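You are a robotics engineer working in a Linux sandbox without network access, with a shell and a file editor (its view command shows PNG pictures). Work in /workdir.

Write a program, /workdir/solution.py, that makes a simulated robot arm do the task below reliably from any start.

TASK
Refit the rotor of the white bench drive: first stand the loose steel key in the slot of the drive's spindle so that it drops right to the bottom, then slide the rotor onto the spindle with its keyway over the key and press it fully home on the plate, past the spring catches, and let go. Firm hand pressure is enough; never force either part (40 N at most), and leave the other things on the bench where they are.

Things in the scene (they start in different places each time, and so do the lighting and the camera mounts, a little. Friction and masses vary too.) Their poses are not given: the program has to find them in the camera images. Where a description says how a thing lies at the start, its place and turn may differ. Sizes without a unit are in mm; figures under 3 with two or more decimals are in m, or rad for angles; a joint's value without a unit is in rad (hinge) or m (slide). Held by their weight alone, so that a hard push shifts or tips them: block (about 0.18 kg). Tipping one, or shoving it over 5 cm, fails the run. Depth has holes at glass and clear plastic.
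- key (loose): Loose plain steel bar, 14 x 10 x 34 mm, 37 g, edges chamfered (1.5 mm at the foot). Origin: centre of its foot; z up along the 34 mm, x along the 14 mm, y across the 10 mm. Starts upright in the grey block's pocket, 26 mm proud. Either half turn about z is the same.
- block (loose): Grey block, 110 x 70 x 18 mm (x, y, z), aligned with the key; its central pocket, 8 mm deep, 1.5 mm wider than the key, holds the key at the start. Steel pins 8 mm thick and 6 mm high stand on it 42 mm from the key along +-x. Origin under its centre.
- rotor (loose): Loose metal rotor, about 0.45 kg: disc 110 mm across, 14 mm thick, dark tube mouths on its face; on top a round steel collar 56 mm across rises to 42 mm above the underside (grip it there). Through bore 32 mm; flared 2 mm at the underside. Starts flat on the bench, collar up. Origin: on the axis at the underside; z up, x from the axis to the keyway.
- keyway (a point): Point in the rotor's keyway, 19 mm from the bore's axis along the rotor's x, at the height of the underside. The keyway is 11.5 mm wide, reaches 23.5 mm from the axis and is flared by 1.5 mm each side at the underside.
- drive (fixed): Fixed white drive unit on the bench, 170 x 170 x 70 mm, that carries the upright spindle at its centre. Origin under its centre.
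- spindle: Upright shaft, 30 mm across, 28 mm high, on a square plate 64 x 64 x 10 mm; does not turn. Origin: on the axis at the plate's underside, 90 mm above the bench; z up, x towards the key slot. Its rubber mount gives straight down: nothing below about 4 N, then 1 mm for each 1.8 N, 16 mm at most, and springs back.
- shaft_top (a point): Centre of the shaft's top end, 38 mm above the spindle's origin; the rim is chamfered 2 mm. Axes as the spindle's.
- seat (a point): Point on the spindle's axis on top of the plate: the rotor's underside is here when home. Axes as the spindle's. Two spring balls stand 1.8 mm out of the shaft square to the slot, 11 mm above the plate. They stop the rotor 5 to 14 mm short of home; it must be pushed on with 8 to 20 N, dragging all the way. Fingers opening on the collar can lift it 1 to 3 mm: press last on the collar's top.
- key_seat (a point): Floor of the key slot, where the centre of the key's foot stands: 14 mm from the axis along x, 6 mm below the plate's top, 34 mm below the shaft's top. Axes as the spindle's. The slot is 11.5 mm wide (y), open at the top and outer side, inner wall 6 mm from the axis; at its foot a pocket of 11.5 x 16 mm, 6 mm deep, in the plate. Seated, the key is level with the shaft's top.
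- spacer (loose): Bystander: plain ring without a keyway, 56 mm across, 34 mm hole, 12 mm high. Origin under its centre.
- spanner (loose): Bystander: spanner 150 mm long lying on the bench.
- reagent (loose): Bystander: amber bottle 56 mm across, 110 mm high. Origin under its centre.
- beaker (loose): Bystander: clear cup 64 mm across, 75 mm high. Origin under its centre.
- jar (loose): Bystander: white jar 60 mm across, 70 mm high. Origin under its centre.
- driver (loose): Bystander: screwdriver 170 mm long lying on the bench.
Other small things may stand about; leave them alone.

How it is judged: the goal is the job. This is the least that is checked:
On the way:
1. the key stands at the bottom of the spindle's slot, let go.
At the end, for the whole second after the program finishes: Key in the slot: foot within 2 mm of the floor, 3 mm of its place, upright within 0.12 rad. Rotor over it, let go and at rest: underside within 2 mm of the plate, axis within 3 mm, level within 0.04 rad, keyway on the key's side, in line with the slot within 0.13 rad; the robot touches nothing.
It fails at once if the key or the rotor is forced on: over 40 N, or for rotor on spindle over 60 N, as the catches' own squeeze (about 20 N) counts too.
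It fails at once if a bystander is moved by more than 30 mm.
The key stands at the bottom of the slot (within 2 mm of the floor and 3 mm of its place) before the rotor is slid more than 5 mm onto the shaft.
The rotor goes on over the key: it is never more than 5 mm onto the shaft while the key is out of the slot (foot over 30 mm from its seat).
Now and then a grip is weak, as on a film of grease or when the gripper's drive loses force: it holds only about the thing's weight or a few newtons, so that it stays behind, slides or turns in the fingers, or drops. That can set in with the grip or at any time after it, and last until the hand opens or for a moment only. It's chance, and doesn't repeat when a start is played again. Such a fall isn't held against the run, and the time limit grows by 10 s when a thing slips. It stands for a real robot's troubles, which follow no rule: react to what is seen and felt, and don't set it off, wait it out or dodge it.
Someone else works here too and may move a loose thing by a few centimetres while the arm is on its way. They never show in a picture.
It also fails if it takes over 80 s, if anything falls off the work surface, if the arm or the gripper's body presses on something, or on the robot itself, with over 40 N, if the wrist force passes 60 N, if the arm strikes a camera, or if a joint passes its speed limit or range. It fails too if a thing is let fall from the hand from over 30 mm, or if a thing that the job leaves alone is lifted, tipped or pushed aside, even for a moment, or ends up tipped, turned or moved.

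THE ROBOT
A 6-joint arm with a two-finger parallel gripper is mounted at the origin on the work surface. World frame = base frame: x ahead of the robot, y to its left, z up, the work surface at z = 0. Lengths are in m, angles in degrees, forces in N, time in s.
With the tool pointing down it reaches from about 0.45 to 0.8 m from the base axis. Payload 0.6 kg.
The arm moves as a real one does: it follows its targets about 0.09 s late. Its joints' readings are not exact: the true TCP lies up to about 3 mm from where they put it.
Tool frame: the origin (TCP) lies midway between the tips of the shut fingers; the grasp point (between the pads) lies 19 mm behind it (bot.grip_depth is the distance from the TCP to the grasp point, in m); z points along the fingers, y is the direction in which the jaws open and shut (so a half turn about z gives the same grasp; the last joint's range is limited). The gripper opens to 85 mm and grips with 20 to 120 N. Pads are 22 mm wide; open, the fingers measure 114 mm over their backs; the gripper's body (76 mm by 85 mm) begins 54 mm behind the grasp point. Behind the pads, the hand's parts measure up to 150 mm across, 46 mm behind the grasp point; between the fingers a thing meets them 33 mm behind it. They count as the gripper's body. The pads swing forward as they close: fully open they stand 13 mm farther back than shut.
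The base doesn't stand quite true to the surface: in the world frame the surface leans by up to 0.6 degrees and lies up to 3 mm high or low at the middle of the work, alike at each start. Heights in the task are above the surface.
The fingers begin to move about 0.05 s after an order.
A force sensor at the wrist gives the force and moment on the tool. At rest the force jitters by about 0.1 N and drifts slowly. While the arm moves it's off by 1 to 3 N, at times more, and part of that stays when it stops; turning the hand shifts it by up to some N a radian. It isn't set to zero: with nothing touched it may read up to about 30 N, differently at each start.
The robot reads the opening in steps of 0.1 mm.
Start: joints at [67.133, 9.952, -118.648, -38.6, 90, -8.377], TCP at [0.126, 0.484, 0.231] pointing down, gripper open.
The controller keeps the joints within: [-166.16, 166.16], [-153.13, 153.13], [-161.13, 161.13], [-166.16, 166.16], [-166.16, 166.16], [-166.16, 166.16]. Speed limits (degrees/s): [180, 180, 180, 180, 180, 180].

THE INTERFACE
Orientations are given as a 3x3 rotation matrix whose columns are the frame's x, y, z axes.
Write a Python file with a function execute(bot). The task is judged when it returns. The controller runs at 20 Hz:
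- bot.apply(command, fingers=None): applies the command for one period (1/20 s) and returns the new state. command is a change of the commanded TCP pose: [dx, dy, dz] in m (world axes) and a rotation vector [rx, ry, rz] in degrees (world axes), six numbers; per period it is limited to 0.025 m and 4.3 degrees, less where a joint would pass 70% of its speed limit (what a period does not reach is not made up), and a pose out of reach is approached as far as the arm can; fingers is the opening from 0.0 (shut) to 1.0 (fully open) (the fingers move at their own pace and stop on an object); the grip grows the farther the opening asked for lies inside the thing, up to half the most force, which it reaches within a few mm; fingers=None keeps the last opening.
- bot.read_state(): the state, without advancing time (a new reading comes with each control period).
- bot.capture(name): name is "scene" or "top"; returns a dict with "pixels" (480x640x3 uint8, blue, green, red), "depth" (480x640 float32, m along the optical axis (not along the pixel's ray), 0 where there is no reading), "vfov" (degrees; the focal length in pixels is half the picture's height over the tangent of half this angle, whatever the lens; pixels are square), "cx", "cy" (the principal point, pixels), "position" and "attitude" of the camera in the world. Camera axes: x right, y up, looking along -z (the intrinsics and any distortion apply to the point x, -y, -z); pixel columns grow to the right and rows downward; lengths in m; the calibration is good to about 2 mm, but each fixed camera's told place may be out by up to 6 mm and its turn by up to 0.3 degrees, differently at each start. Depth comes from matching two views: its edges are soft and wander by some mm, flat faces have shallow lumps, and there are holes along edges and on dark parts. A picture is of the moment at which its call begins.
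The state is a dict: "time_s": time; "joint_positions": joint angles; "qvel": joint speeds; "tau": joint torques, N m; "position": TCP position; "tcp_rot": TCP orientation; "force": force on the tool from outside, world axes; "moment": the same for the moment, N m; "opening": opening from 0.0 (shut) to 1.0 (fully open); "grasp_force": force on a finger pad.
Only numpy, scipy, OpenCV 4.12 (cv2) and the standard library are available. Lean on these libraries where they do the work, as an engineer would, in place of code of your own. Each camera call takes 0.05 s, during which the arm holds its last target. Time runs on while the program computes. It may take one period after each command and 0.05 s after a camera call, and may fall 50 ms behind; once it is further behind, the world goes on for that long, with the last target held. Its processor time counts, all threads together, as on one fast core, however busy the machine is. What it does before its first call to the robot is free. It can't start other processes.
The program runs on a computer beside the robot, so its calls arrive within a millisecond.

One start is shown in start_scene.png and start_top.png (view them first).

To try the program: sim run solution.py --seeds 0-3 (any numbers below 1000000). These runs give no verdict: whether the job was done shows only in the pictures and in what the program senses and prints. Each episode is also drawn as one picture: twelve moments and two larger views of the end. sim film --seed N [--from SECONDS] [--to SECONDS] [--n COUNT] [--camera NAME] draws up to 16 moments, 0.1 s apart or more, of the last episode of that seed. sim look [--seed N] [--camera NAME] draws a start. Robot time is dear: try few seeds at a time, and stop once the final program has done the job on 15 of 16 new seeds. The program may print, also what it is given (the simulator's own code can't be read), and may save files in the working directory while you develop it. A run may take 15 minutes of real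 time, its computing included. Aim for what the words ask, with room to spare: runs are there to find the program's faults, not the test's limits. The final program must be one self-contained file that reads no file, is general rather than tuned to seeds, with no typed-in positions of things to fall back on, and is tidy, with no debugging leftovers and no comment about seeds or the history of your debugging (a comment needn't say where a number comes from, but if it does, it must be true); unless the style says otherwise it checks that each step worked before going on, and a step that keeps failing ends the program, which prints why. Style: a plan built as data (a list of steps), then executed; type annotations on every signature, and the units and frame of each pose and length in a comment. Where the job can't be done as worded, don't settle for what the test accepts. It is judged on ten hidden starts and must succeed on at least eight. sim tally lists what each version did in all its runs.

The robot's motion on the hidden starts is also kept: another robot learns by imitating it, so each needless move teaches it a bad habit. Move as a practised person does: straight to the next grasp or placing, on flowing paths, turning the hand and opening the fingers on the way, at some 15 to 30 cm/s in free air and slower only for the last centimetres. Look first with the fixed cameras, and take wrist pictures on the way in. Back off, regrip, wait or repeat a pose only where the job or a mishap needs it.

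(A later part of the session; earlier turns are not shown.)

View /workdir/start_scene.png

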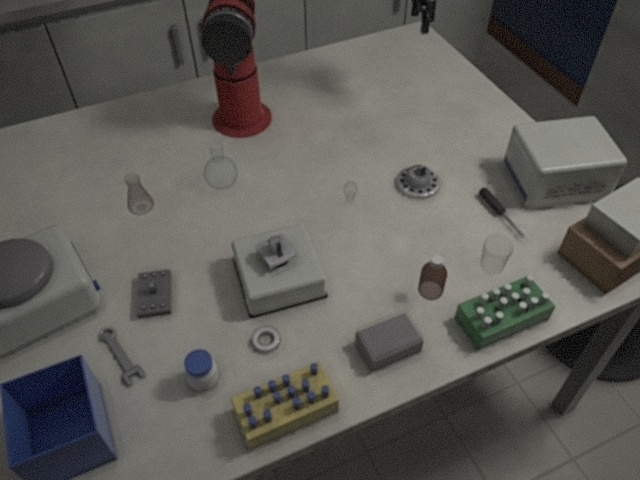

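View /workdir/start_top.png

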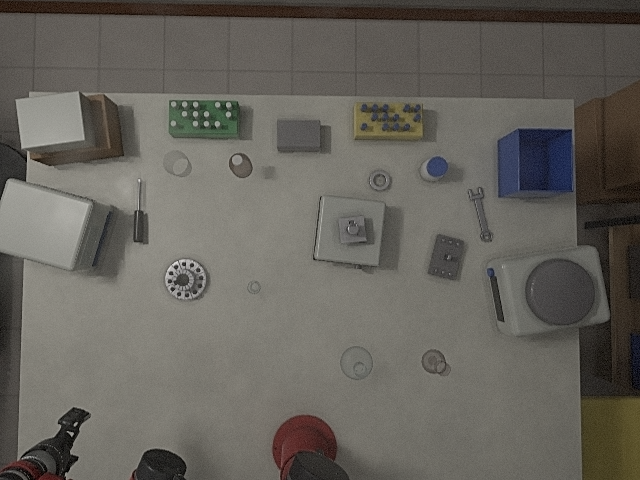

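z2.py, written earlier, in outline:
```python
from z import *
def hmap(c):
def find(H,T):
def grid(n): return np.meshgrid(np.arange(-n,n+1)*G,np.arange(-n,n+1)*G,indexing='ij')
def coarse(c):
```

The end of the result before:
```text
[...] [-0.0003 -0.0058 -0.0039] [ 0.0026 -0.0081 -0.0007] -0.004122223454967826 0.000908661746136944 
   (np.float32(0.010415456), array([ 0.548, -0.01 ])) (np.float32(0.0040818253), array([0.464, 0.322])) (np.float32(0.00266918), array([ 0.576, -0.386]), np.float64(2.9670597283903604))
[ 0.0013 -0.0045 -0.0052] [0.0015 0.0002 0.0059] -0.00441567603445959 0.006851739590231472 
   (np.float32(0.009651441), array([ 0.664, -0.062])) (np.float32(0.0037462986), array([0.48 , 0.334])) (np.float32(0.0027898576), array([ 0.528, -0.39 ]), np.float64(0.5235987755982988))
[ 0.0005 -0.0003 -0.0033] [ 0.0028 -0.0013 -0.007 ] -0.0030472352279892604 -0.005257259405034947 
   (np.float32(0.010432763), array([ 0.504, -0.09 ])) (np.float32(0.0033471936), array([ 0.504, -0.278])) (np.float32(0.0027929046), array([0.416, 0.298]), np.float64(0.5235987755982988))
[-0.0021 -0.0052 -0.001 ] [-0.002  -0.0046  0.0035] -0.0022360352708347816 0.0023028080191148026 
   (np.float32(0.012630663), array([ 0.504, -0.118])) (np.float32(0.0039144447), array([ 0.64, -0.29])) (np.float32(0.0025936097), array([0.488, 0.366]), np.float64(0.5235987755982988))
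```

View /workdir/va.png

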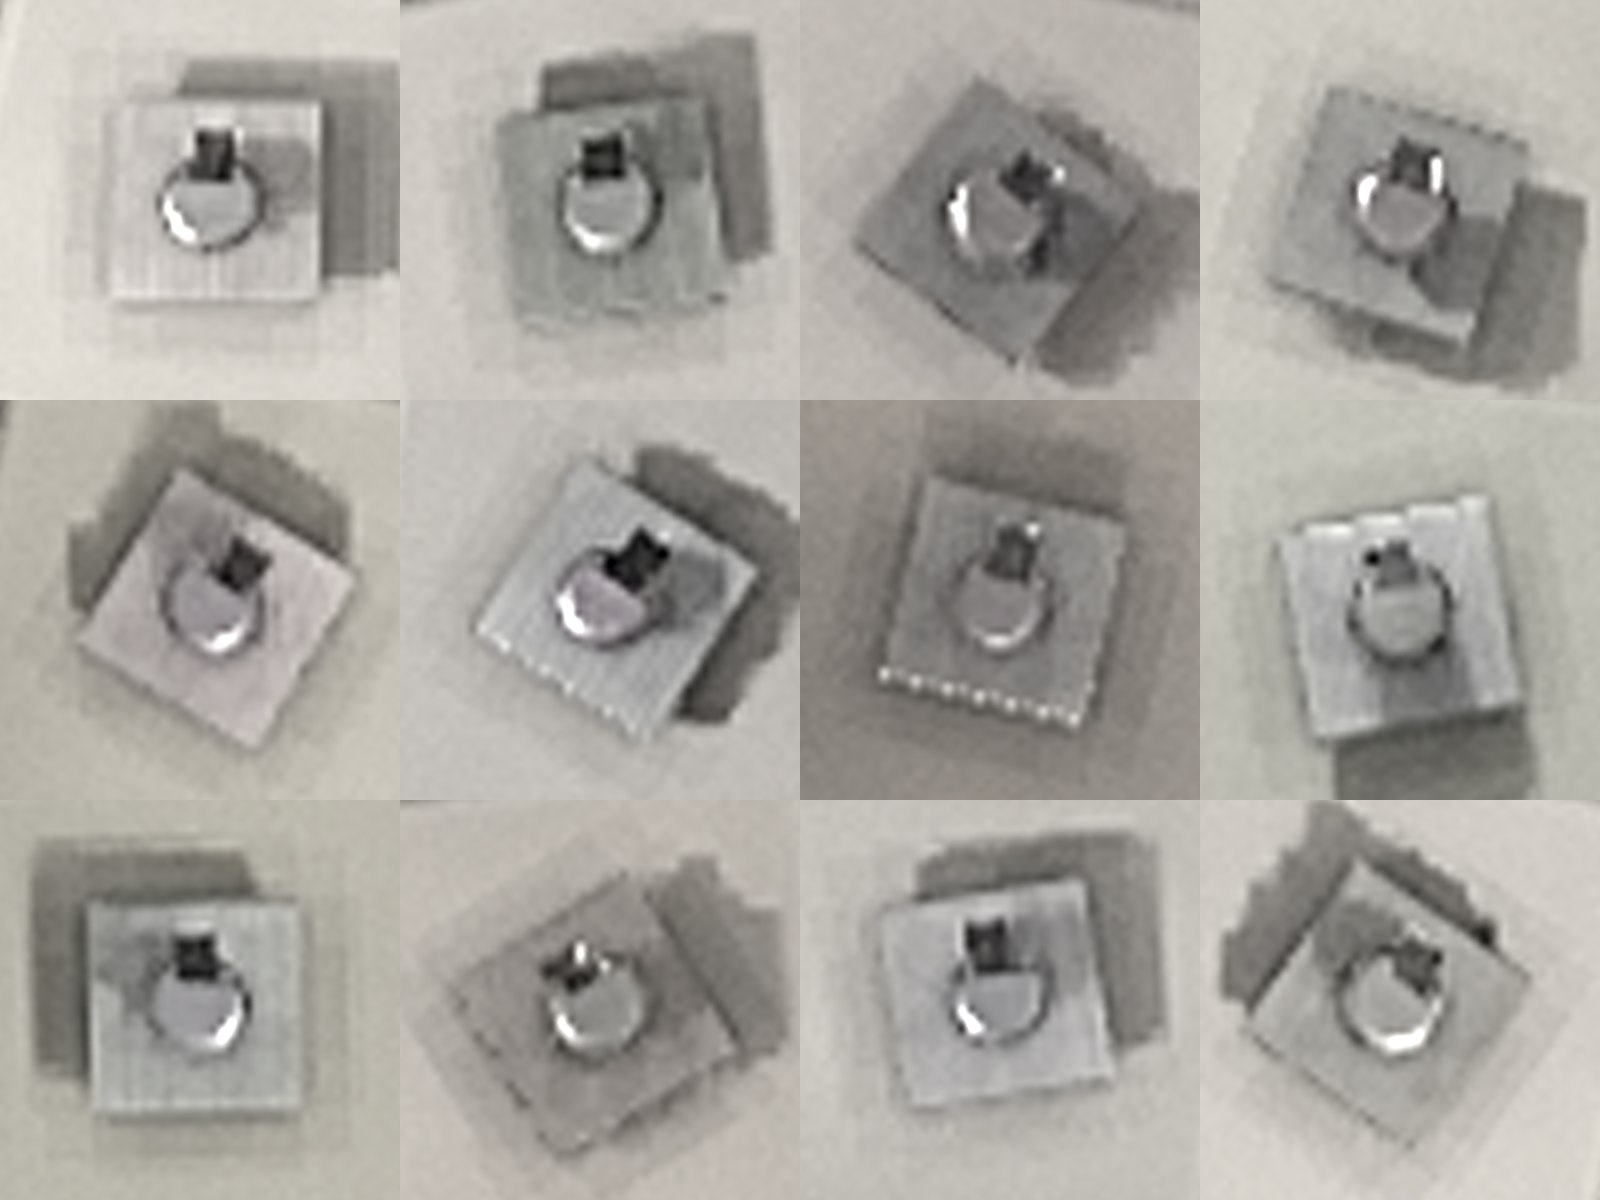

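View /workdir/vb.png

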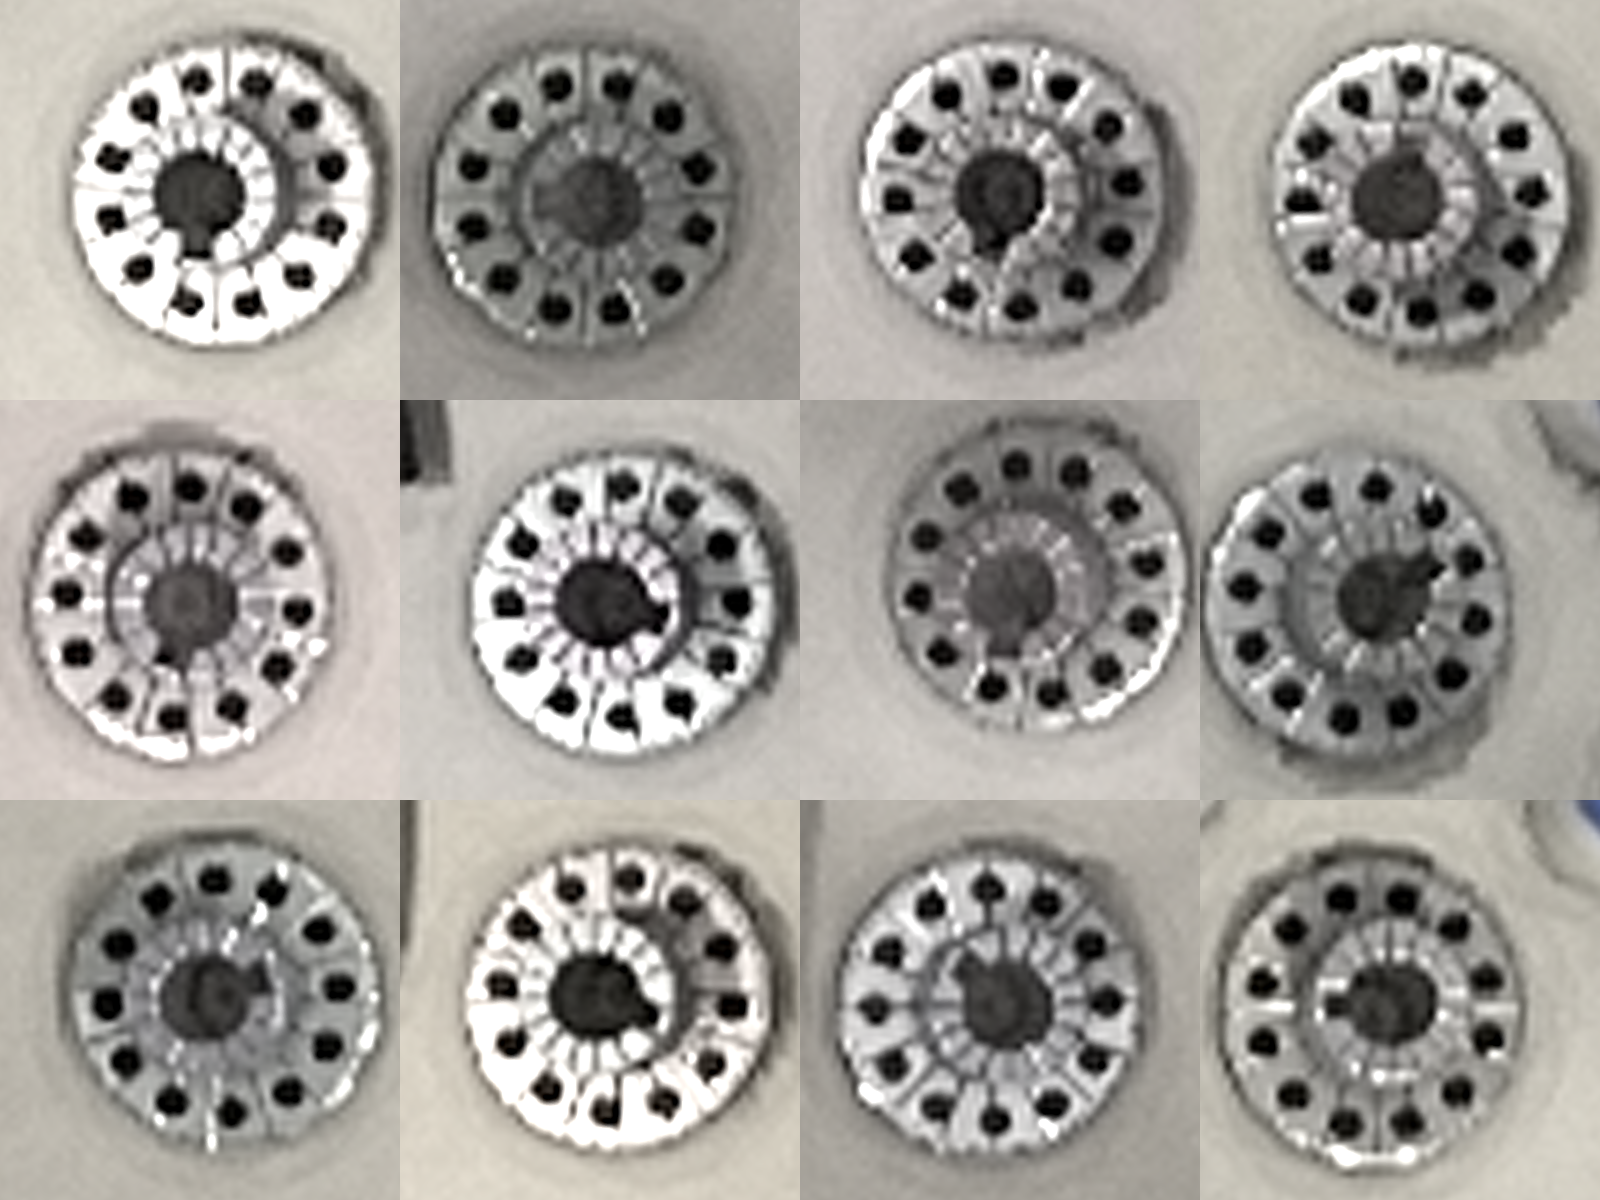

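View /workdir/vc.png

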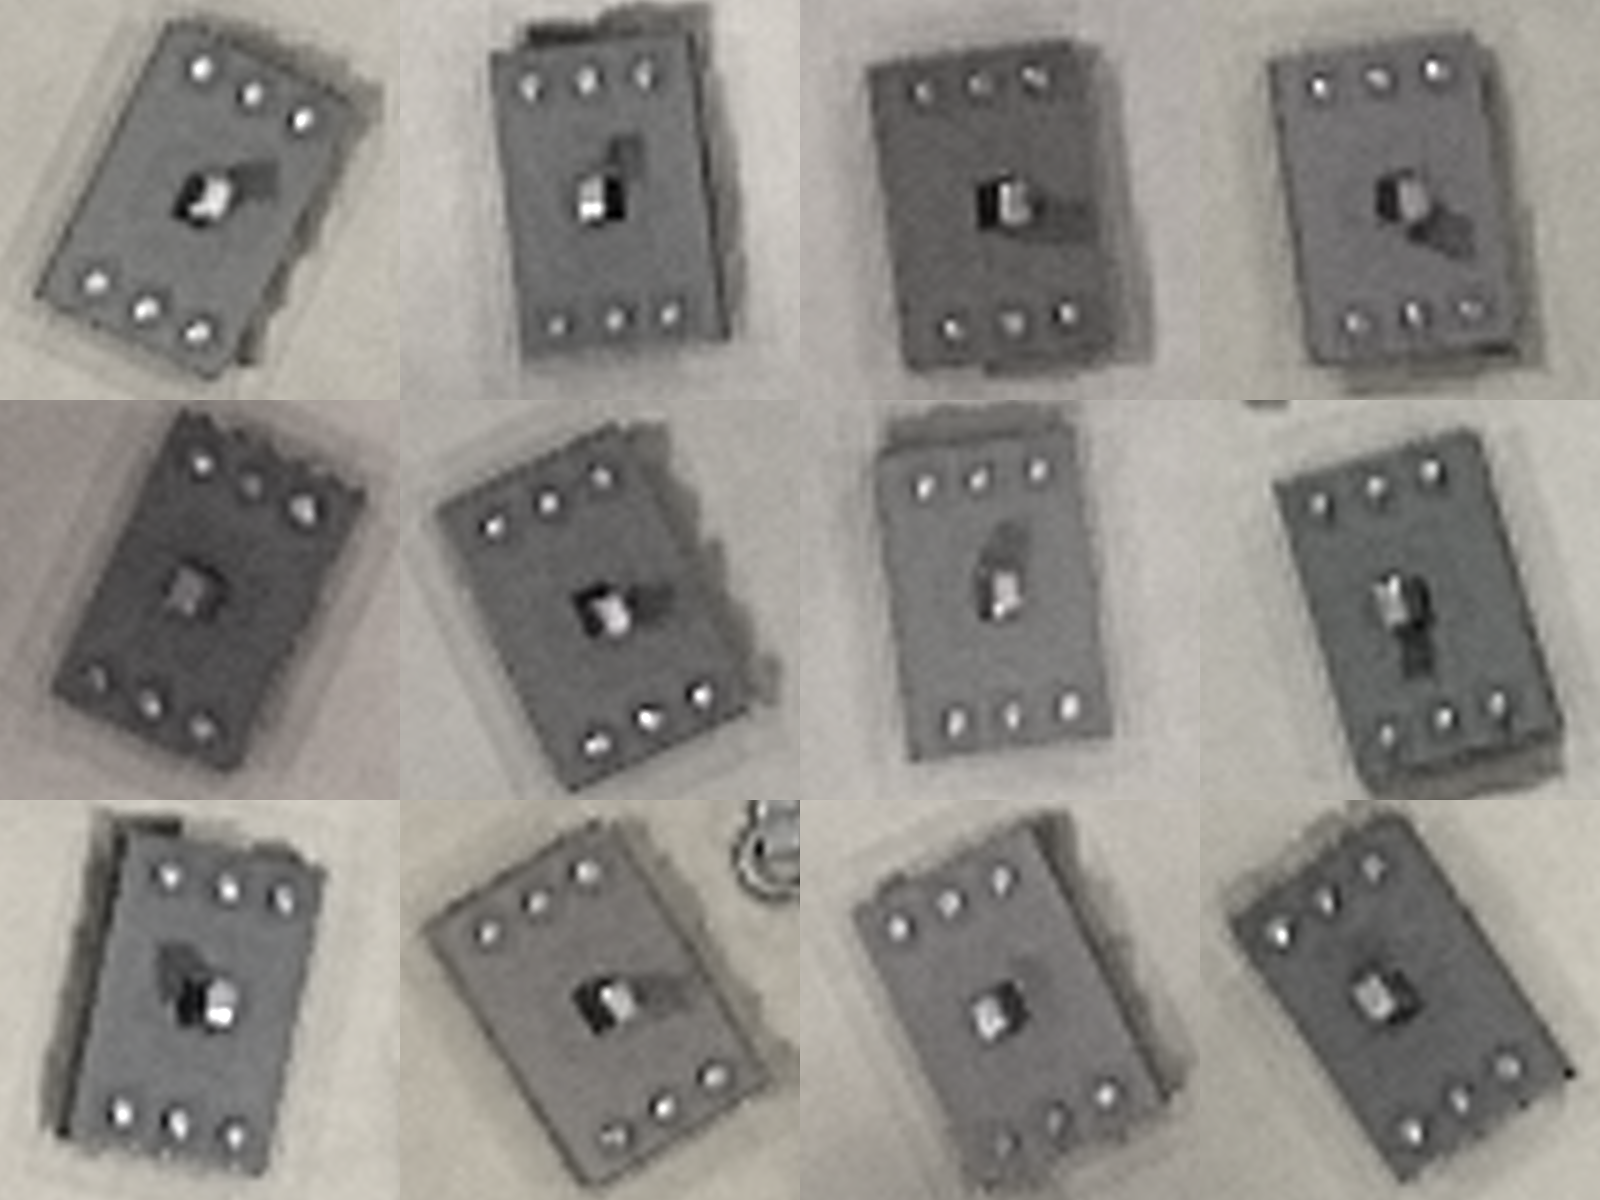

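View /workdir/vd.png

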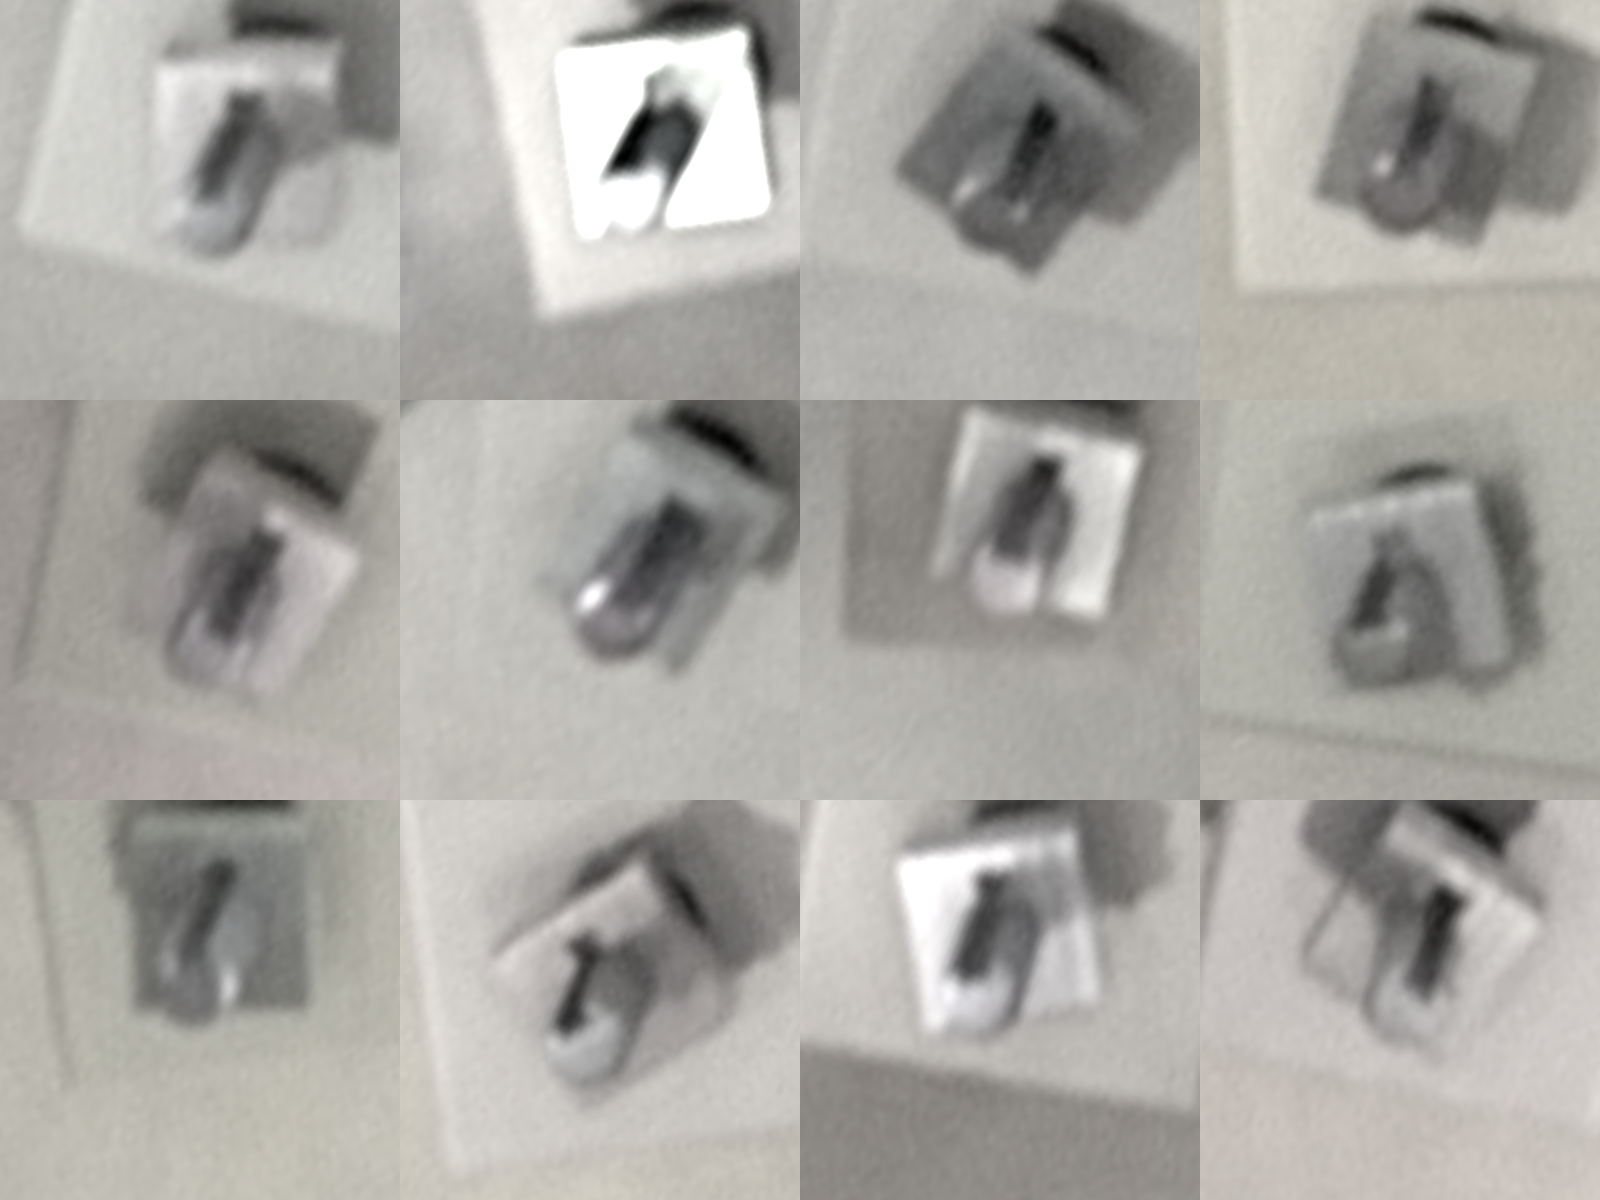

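```bash
cd /workdir; cat > fit.py <<'E'
from z2 import *
import time
def gray(c,s): return cv2.GaussianBlur(np.log(c['pixels'].mean(2)+15).astype('f4'),(0,0),s)
def place(poses,pts,z0):
    c,s=np.cos(poses[:,2:3]),np.sin(poses[:,2:3])
    return np.stack([poses[:,:1]+c*pts[:,0]-s*pts[:,1],poses[:,1:2]+s*pts[:,0]+c*pts[:,1],z0+pts[:,2]+0*c],-1)
def samp(c,I,poses,pts,z0=0):
    uv=proj(c,place(poses,pts,z0)).astype('f4')
    return cv2.remap(I,uv[...,0],uv[...,1],cv2.INTER_CUBIC,borderMode=cv2.BORDER_REPLICATE)
def lattice(p,dxy,nxy,da,na):
    a=np.arange(-nxy,nxy+1)*dxy;b=np.arange(-na,na+1)*da
    return p+np.stack(np.meshgrid(a,a,b,indexing='ij'),-1).reshape(-1,3)
def search(f,p,dxy,nxy,da,na):
    for k in range(5):
        L=lattice(p,dxy,nxy,da,na);s=f(L);p=L[s.argmax()]
        dxy/=2;da/=2;nxy=2;na=min(na,2)
    return p,s.max()
def ring(r,z,a): return np.c_[r*np.cos(a),r*np.sin(a),z+0*a]
def rect(hx,hy,z,n,cx=0):
    t=np.linspace(-.85,.85,n);P=[];N=[]
    for s in(1,-1):
        P+=[np.c_[cx+s*hx+0*t,t*hy,z+0*t],np.c_[cx+t*hx,s*hy+0*t,z+0*t]];N+=[np.tile([s,0,0],(n,1)),np.tile([0,s,0],(n,1))]
    return np.vstack(P),np.vstack(N)
A12=np.radians(15+30*np.arange(12))
def rotor(c,p,r=.041,z=.014):
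    I=gray(c,.9)
    f=lambda L:(samp(c,I,L,ring(r,z,A12+np.pi/12))-samp(c,I,L,ring(r,z,A12))).mean(1)-samp(c,I,L,ring(r,z,A12)).mean(1)
    return search(f,np.r_[p,0],.003,5,np.radians(5),3)
def keyway(c,p):
    I=gray(c,.5);L=p+np.outer(np.arange(12),[0,0,np.pi/6])
    pts=np.array([[x,y,.042] for x in(.018,.0205) for y in(-.003,0,.003)])
    s=samp(c,I,L,pts).mean(1);s=np.median(s)-s+.5*((np.roll(s,1)+np.roll(s,-1))/2-s)
    return L[s.argmax()],np.sort(s)[::-1][:3]
def block(c,p):
    I=gray(c,.6);P,N=rect(.055,.035,.018,10)
    pins=np.array([[x,y,.024] for x in(-.042,.042) for y in(-.02,0,.02)])
    a=np.arange(6)*np.pi/3
    around=(pins[:,None]+ring(.005,0,a)).reshape(-1,3)
    def f(L):
        e=samp(c,I,L,P+.002*N)-samp(c,I,L,P-.002*N)
        return e.mean(1)+samp(c,I,L,pins).mean(1)-samp(c,I,L,around).mean(1)
    return search(f,p,.002,6,np.radians(3),4)
def spindle(c,p,na=5):
    I=gray(c,.5);P,N=rect(.032,.032,.1,10)
    a=np.radians(np.linspace(40,320,20))
    slot=np.array([[x,y,z] for x,z in((.009,.128),(.012,.128),(.012,.1),(.018,.1)) for y in(-.003,0,.003)])
    out=np.array([[.003,y,.128] for y in(-.004,0,.004)]+[[.025,y,.1] for y in(-.004,0,.004)]+[[x,y,z] for x,z in((.009,.128),(.02,.1)) for y in(-.009,.009)])
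    def f(L):
        e=(samp(c,I,L,P+.0015*N)-samp(c,I,L,P-.0015*N)).reshape(len(L),8,-1)
        e=np.sqrt(abs(e.mean(2))).mean(1)
        r=(samp(c,I,L,ring(.012,.128,a))-samp(c,I,L,ring(.016,.127,a)));r=np.clip(r,-.3,.3).mean(1)
        return 2*e+r+.6*(samp(c,I,L,out).mean(1)-samp(c,I,L,slot).mean(1))
    best=None
    L=lattice(np.r_[p,0],.002,5,np.radians(10),18);s=f(L)
    return search(f,L[s.argmax()],.001,2,np.radians(3),3)
def draw(c,p,z,half,sets):
    n=400;im=np.clip(ortho(c,p,z,half,n)*1.4,0,255).astype('u1')
    for pts in sets:
        W=place(p[None],pts,0)[0];C=c['position'];W=C+(W-C)*((z-C[2])/(W[:,2]-C[2]))[:,None]
        for w in W: cv2.circle(im,(int((half-(w[1]-p[1]))/2/half*(n-1)*16),int((half-(w[0]-p[0]))/2/half*(n-1)*16)),20,(0,0,255),-1,cv2.LINE_AA,4)
    return im
aa=np.linspace(0,2*np.pi,24)
SP=[rect(.032,.032,.1,10)[0],ring(.015,.127,aa),rect(.008,.00575,.1,3,.014)[0],rect(.004,.00575,.128,3,.01)[0]]
RO=[ring(.041,.014,A12),ring(.016,.042,aa),ring(.055,.014,aa),ring(.028,.042,aa),rect(.004,.00575,.042,3,.0195)[0]]
BL=[rect(.055,.035,.018,10)[0],rect(.007,.005,.044,3)[0],np.array([[x,y,.024] for x in(-.042,.042) for y in(-.02,0,.02)])]
if __name__=='__main__':
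    A={k:[] for k in 'abc'};np.set_printoptions(precision=4,suppress=True)
    for fn in sorted(glob.glob('data/g*')):
        o=load(fn);c=o['top'];k,dr,ro,bl=coarse(c)
        t=time.time();s,ss=spindle(c,dr[1]);r,rs=rotor(c,ro[1]);r,ks=keyway(c,r);b,bs=block(c,np.r_[bl[1],bl[2]])
        print(s,round(ss,2),r,round(rs,2),ks,b,round(bs,2),round(time.time()-t,2),[round(float(rotor(c,ro[1],q)[1]),3) for q in(.039,.04,.041,.042)])
        A['a'].append(draw(c,s,.128,.05,SP));A['b'].append(draw(c,r,.042,.07,RO));A['c'].append(draw(c,b,.018,.07,BL))
    for key,ims in A.items(): cv2.imwrite('v%s.png'%key,np.vstack([np.hstack(ims[i:i+4]) for i in range(0,12,4)]))
E
python3 fit.py
```

View /workdir/va.png

View /workdir/vb.png

View /workdir/vc.png

```text
[ 0.4841  0.0593 -0.0065] 1.43 [0.4619 0.345  3.1034] -2.01 [1.9227 0.1847 0.0903] [ 0.5199 -0.2913  2.6834] 0.54 0.06 [-2.303, -2.086, -2.005, -2.06]
[0.5665 0.0553 0.1189] 1.56 [ 0.4032 -0.234   1.5599] -1.88 [0.3456 0.0574 0.0356] [0.4914 0.2555 0.1124] 0.39 0.06 [-2.2, -1.985, -1.879, -1.884]
[ 0.6088 -0.0299 -0.6163] 1.28 [0.4213 0.2024 2.9507] -1.81 [1.5668 0.2452 0.0261] [ 0.5228 -0.3125  0.1385] 0.53 0.06 [-2.249, -1.97, -1.813, -1.779]
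[ 0.5954 -0.0792 -0.3033] 1.27 [ 0.4311  0.3024 -0.2236] -1.98 [0.8626 0.1772 0.1326] [ 0.4852 -0.3196  0.1451] 0.42 0.06 [-2.331, -2.095, -1.984, -1.997]
[ 0.5668  0.0619 -0.5432] 1.54 [ 0.4507 -0.1666  2.8034] -1.91 [1.4331 0.1232 0.0669] [0.4734 0.274  2.7031] 0.67 0.06 [-2.27, -2.018, -1.909, -1.928]
[ 0.4721  0.1353 -0.5629] 1.7 [0.4871 0.3192 4.4451] -1.84 [2.4895 0.1988 0.0489] [ 0.3887 -0.2911  0.4342] 0.72 0.06 [-2.11, -1.905, -1.836, -1.9]
[ 0.5074  0.0503 -0.2334] 1.43 [0.3302 0.3639 3.0325] -2.36 [0.8556 0.1352 0.1328] [ 0.5813 -0.2172  0.1353] 0.47 0.06 [-2.707, -2.48, -2.36, -2.322]
[ 0.6376 -0.0586  0.1876] 1.27 [ 0.5393 -0.3954  5.356 ] -1.92 [1.4599 0.0767 0.059 ] [0.4749 0.3618 0.2869] 0.59 0.06 [-2.307, -2.051, -1.922, -1.918]
[ 0.5465 -0.0091  0.0164] 1.69 [0.4646 0.3192 5.0451] -1.65 [1.3015 0.0693 0.0572] [ 0.573  -0.3849  2.9409] 0.53 0.06 [-2.063, -1.792, -1.646, -1.636]
[ 0.6623 -0.0603  0.576 ] 1.25 [0.4811 0.3333 4.347 ] -2.18 [2.5237 0.1598 0.1483] [ 0.5258 -0.3875  0.5531] 0.45 0.06 [-2.499, -2.277, -2.181, -2.198]
[ 0.506  -0.0905  0.168 ] 1.26 [ 0.5017 -0.281   0.8127] -2.29 [1.1042 0.061  0.0274] [0.4125 0.2951 0.4451] 0.37 0.06 [-2.627, -2.391, -2.287, -2.289]
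[ 0.5022 -0.1162 -0.6196] 1.44 [ 0.6394 -0.2874  1.5872] -1.98 [1.2838 0.0998 0.0974] [0.4878 0.3651 0.5956] 0.62 0.06 [-2.377, -2.12, -1.98, -1.969]
```

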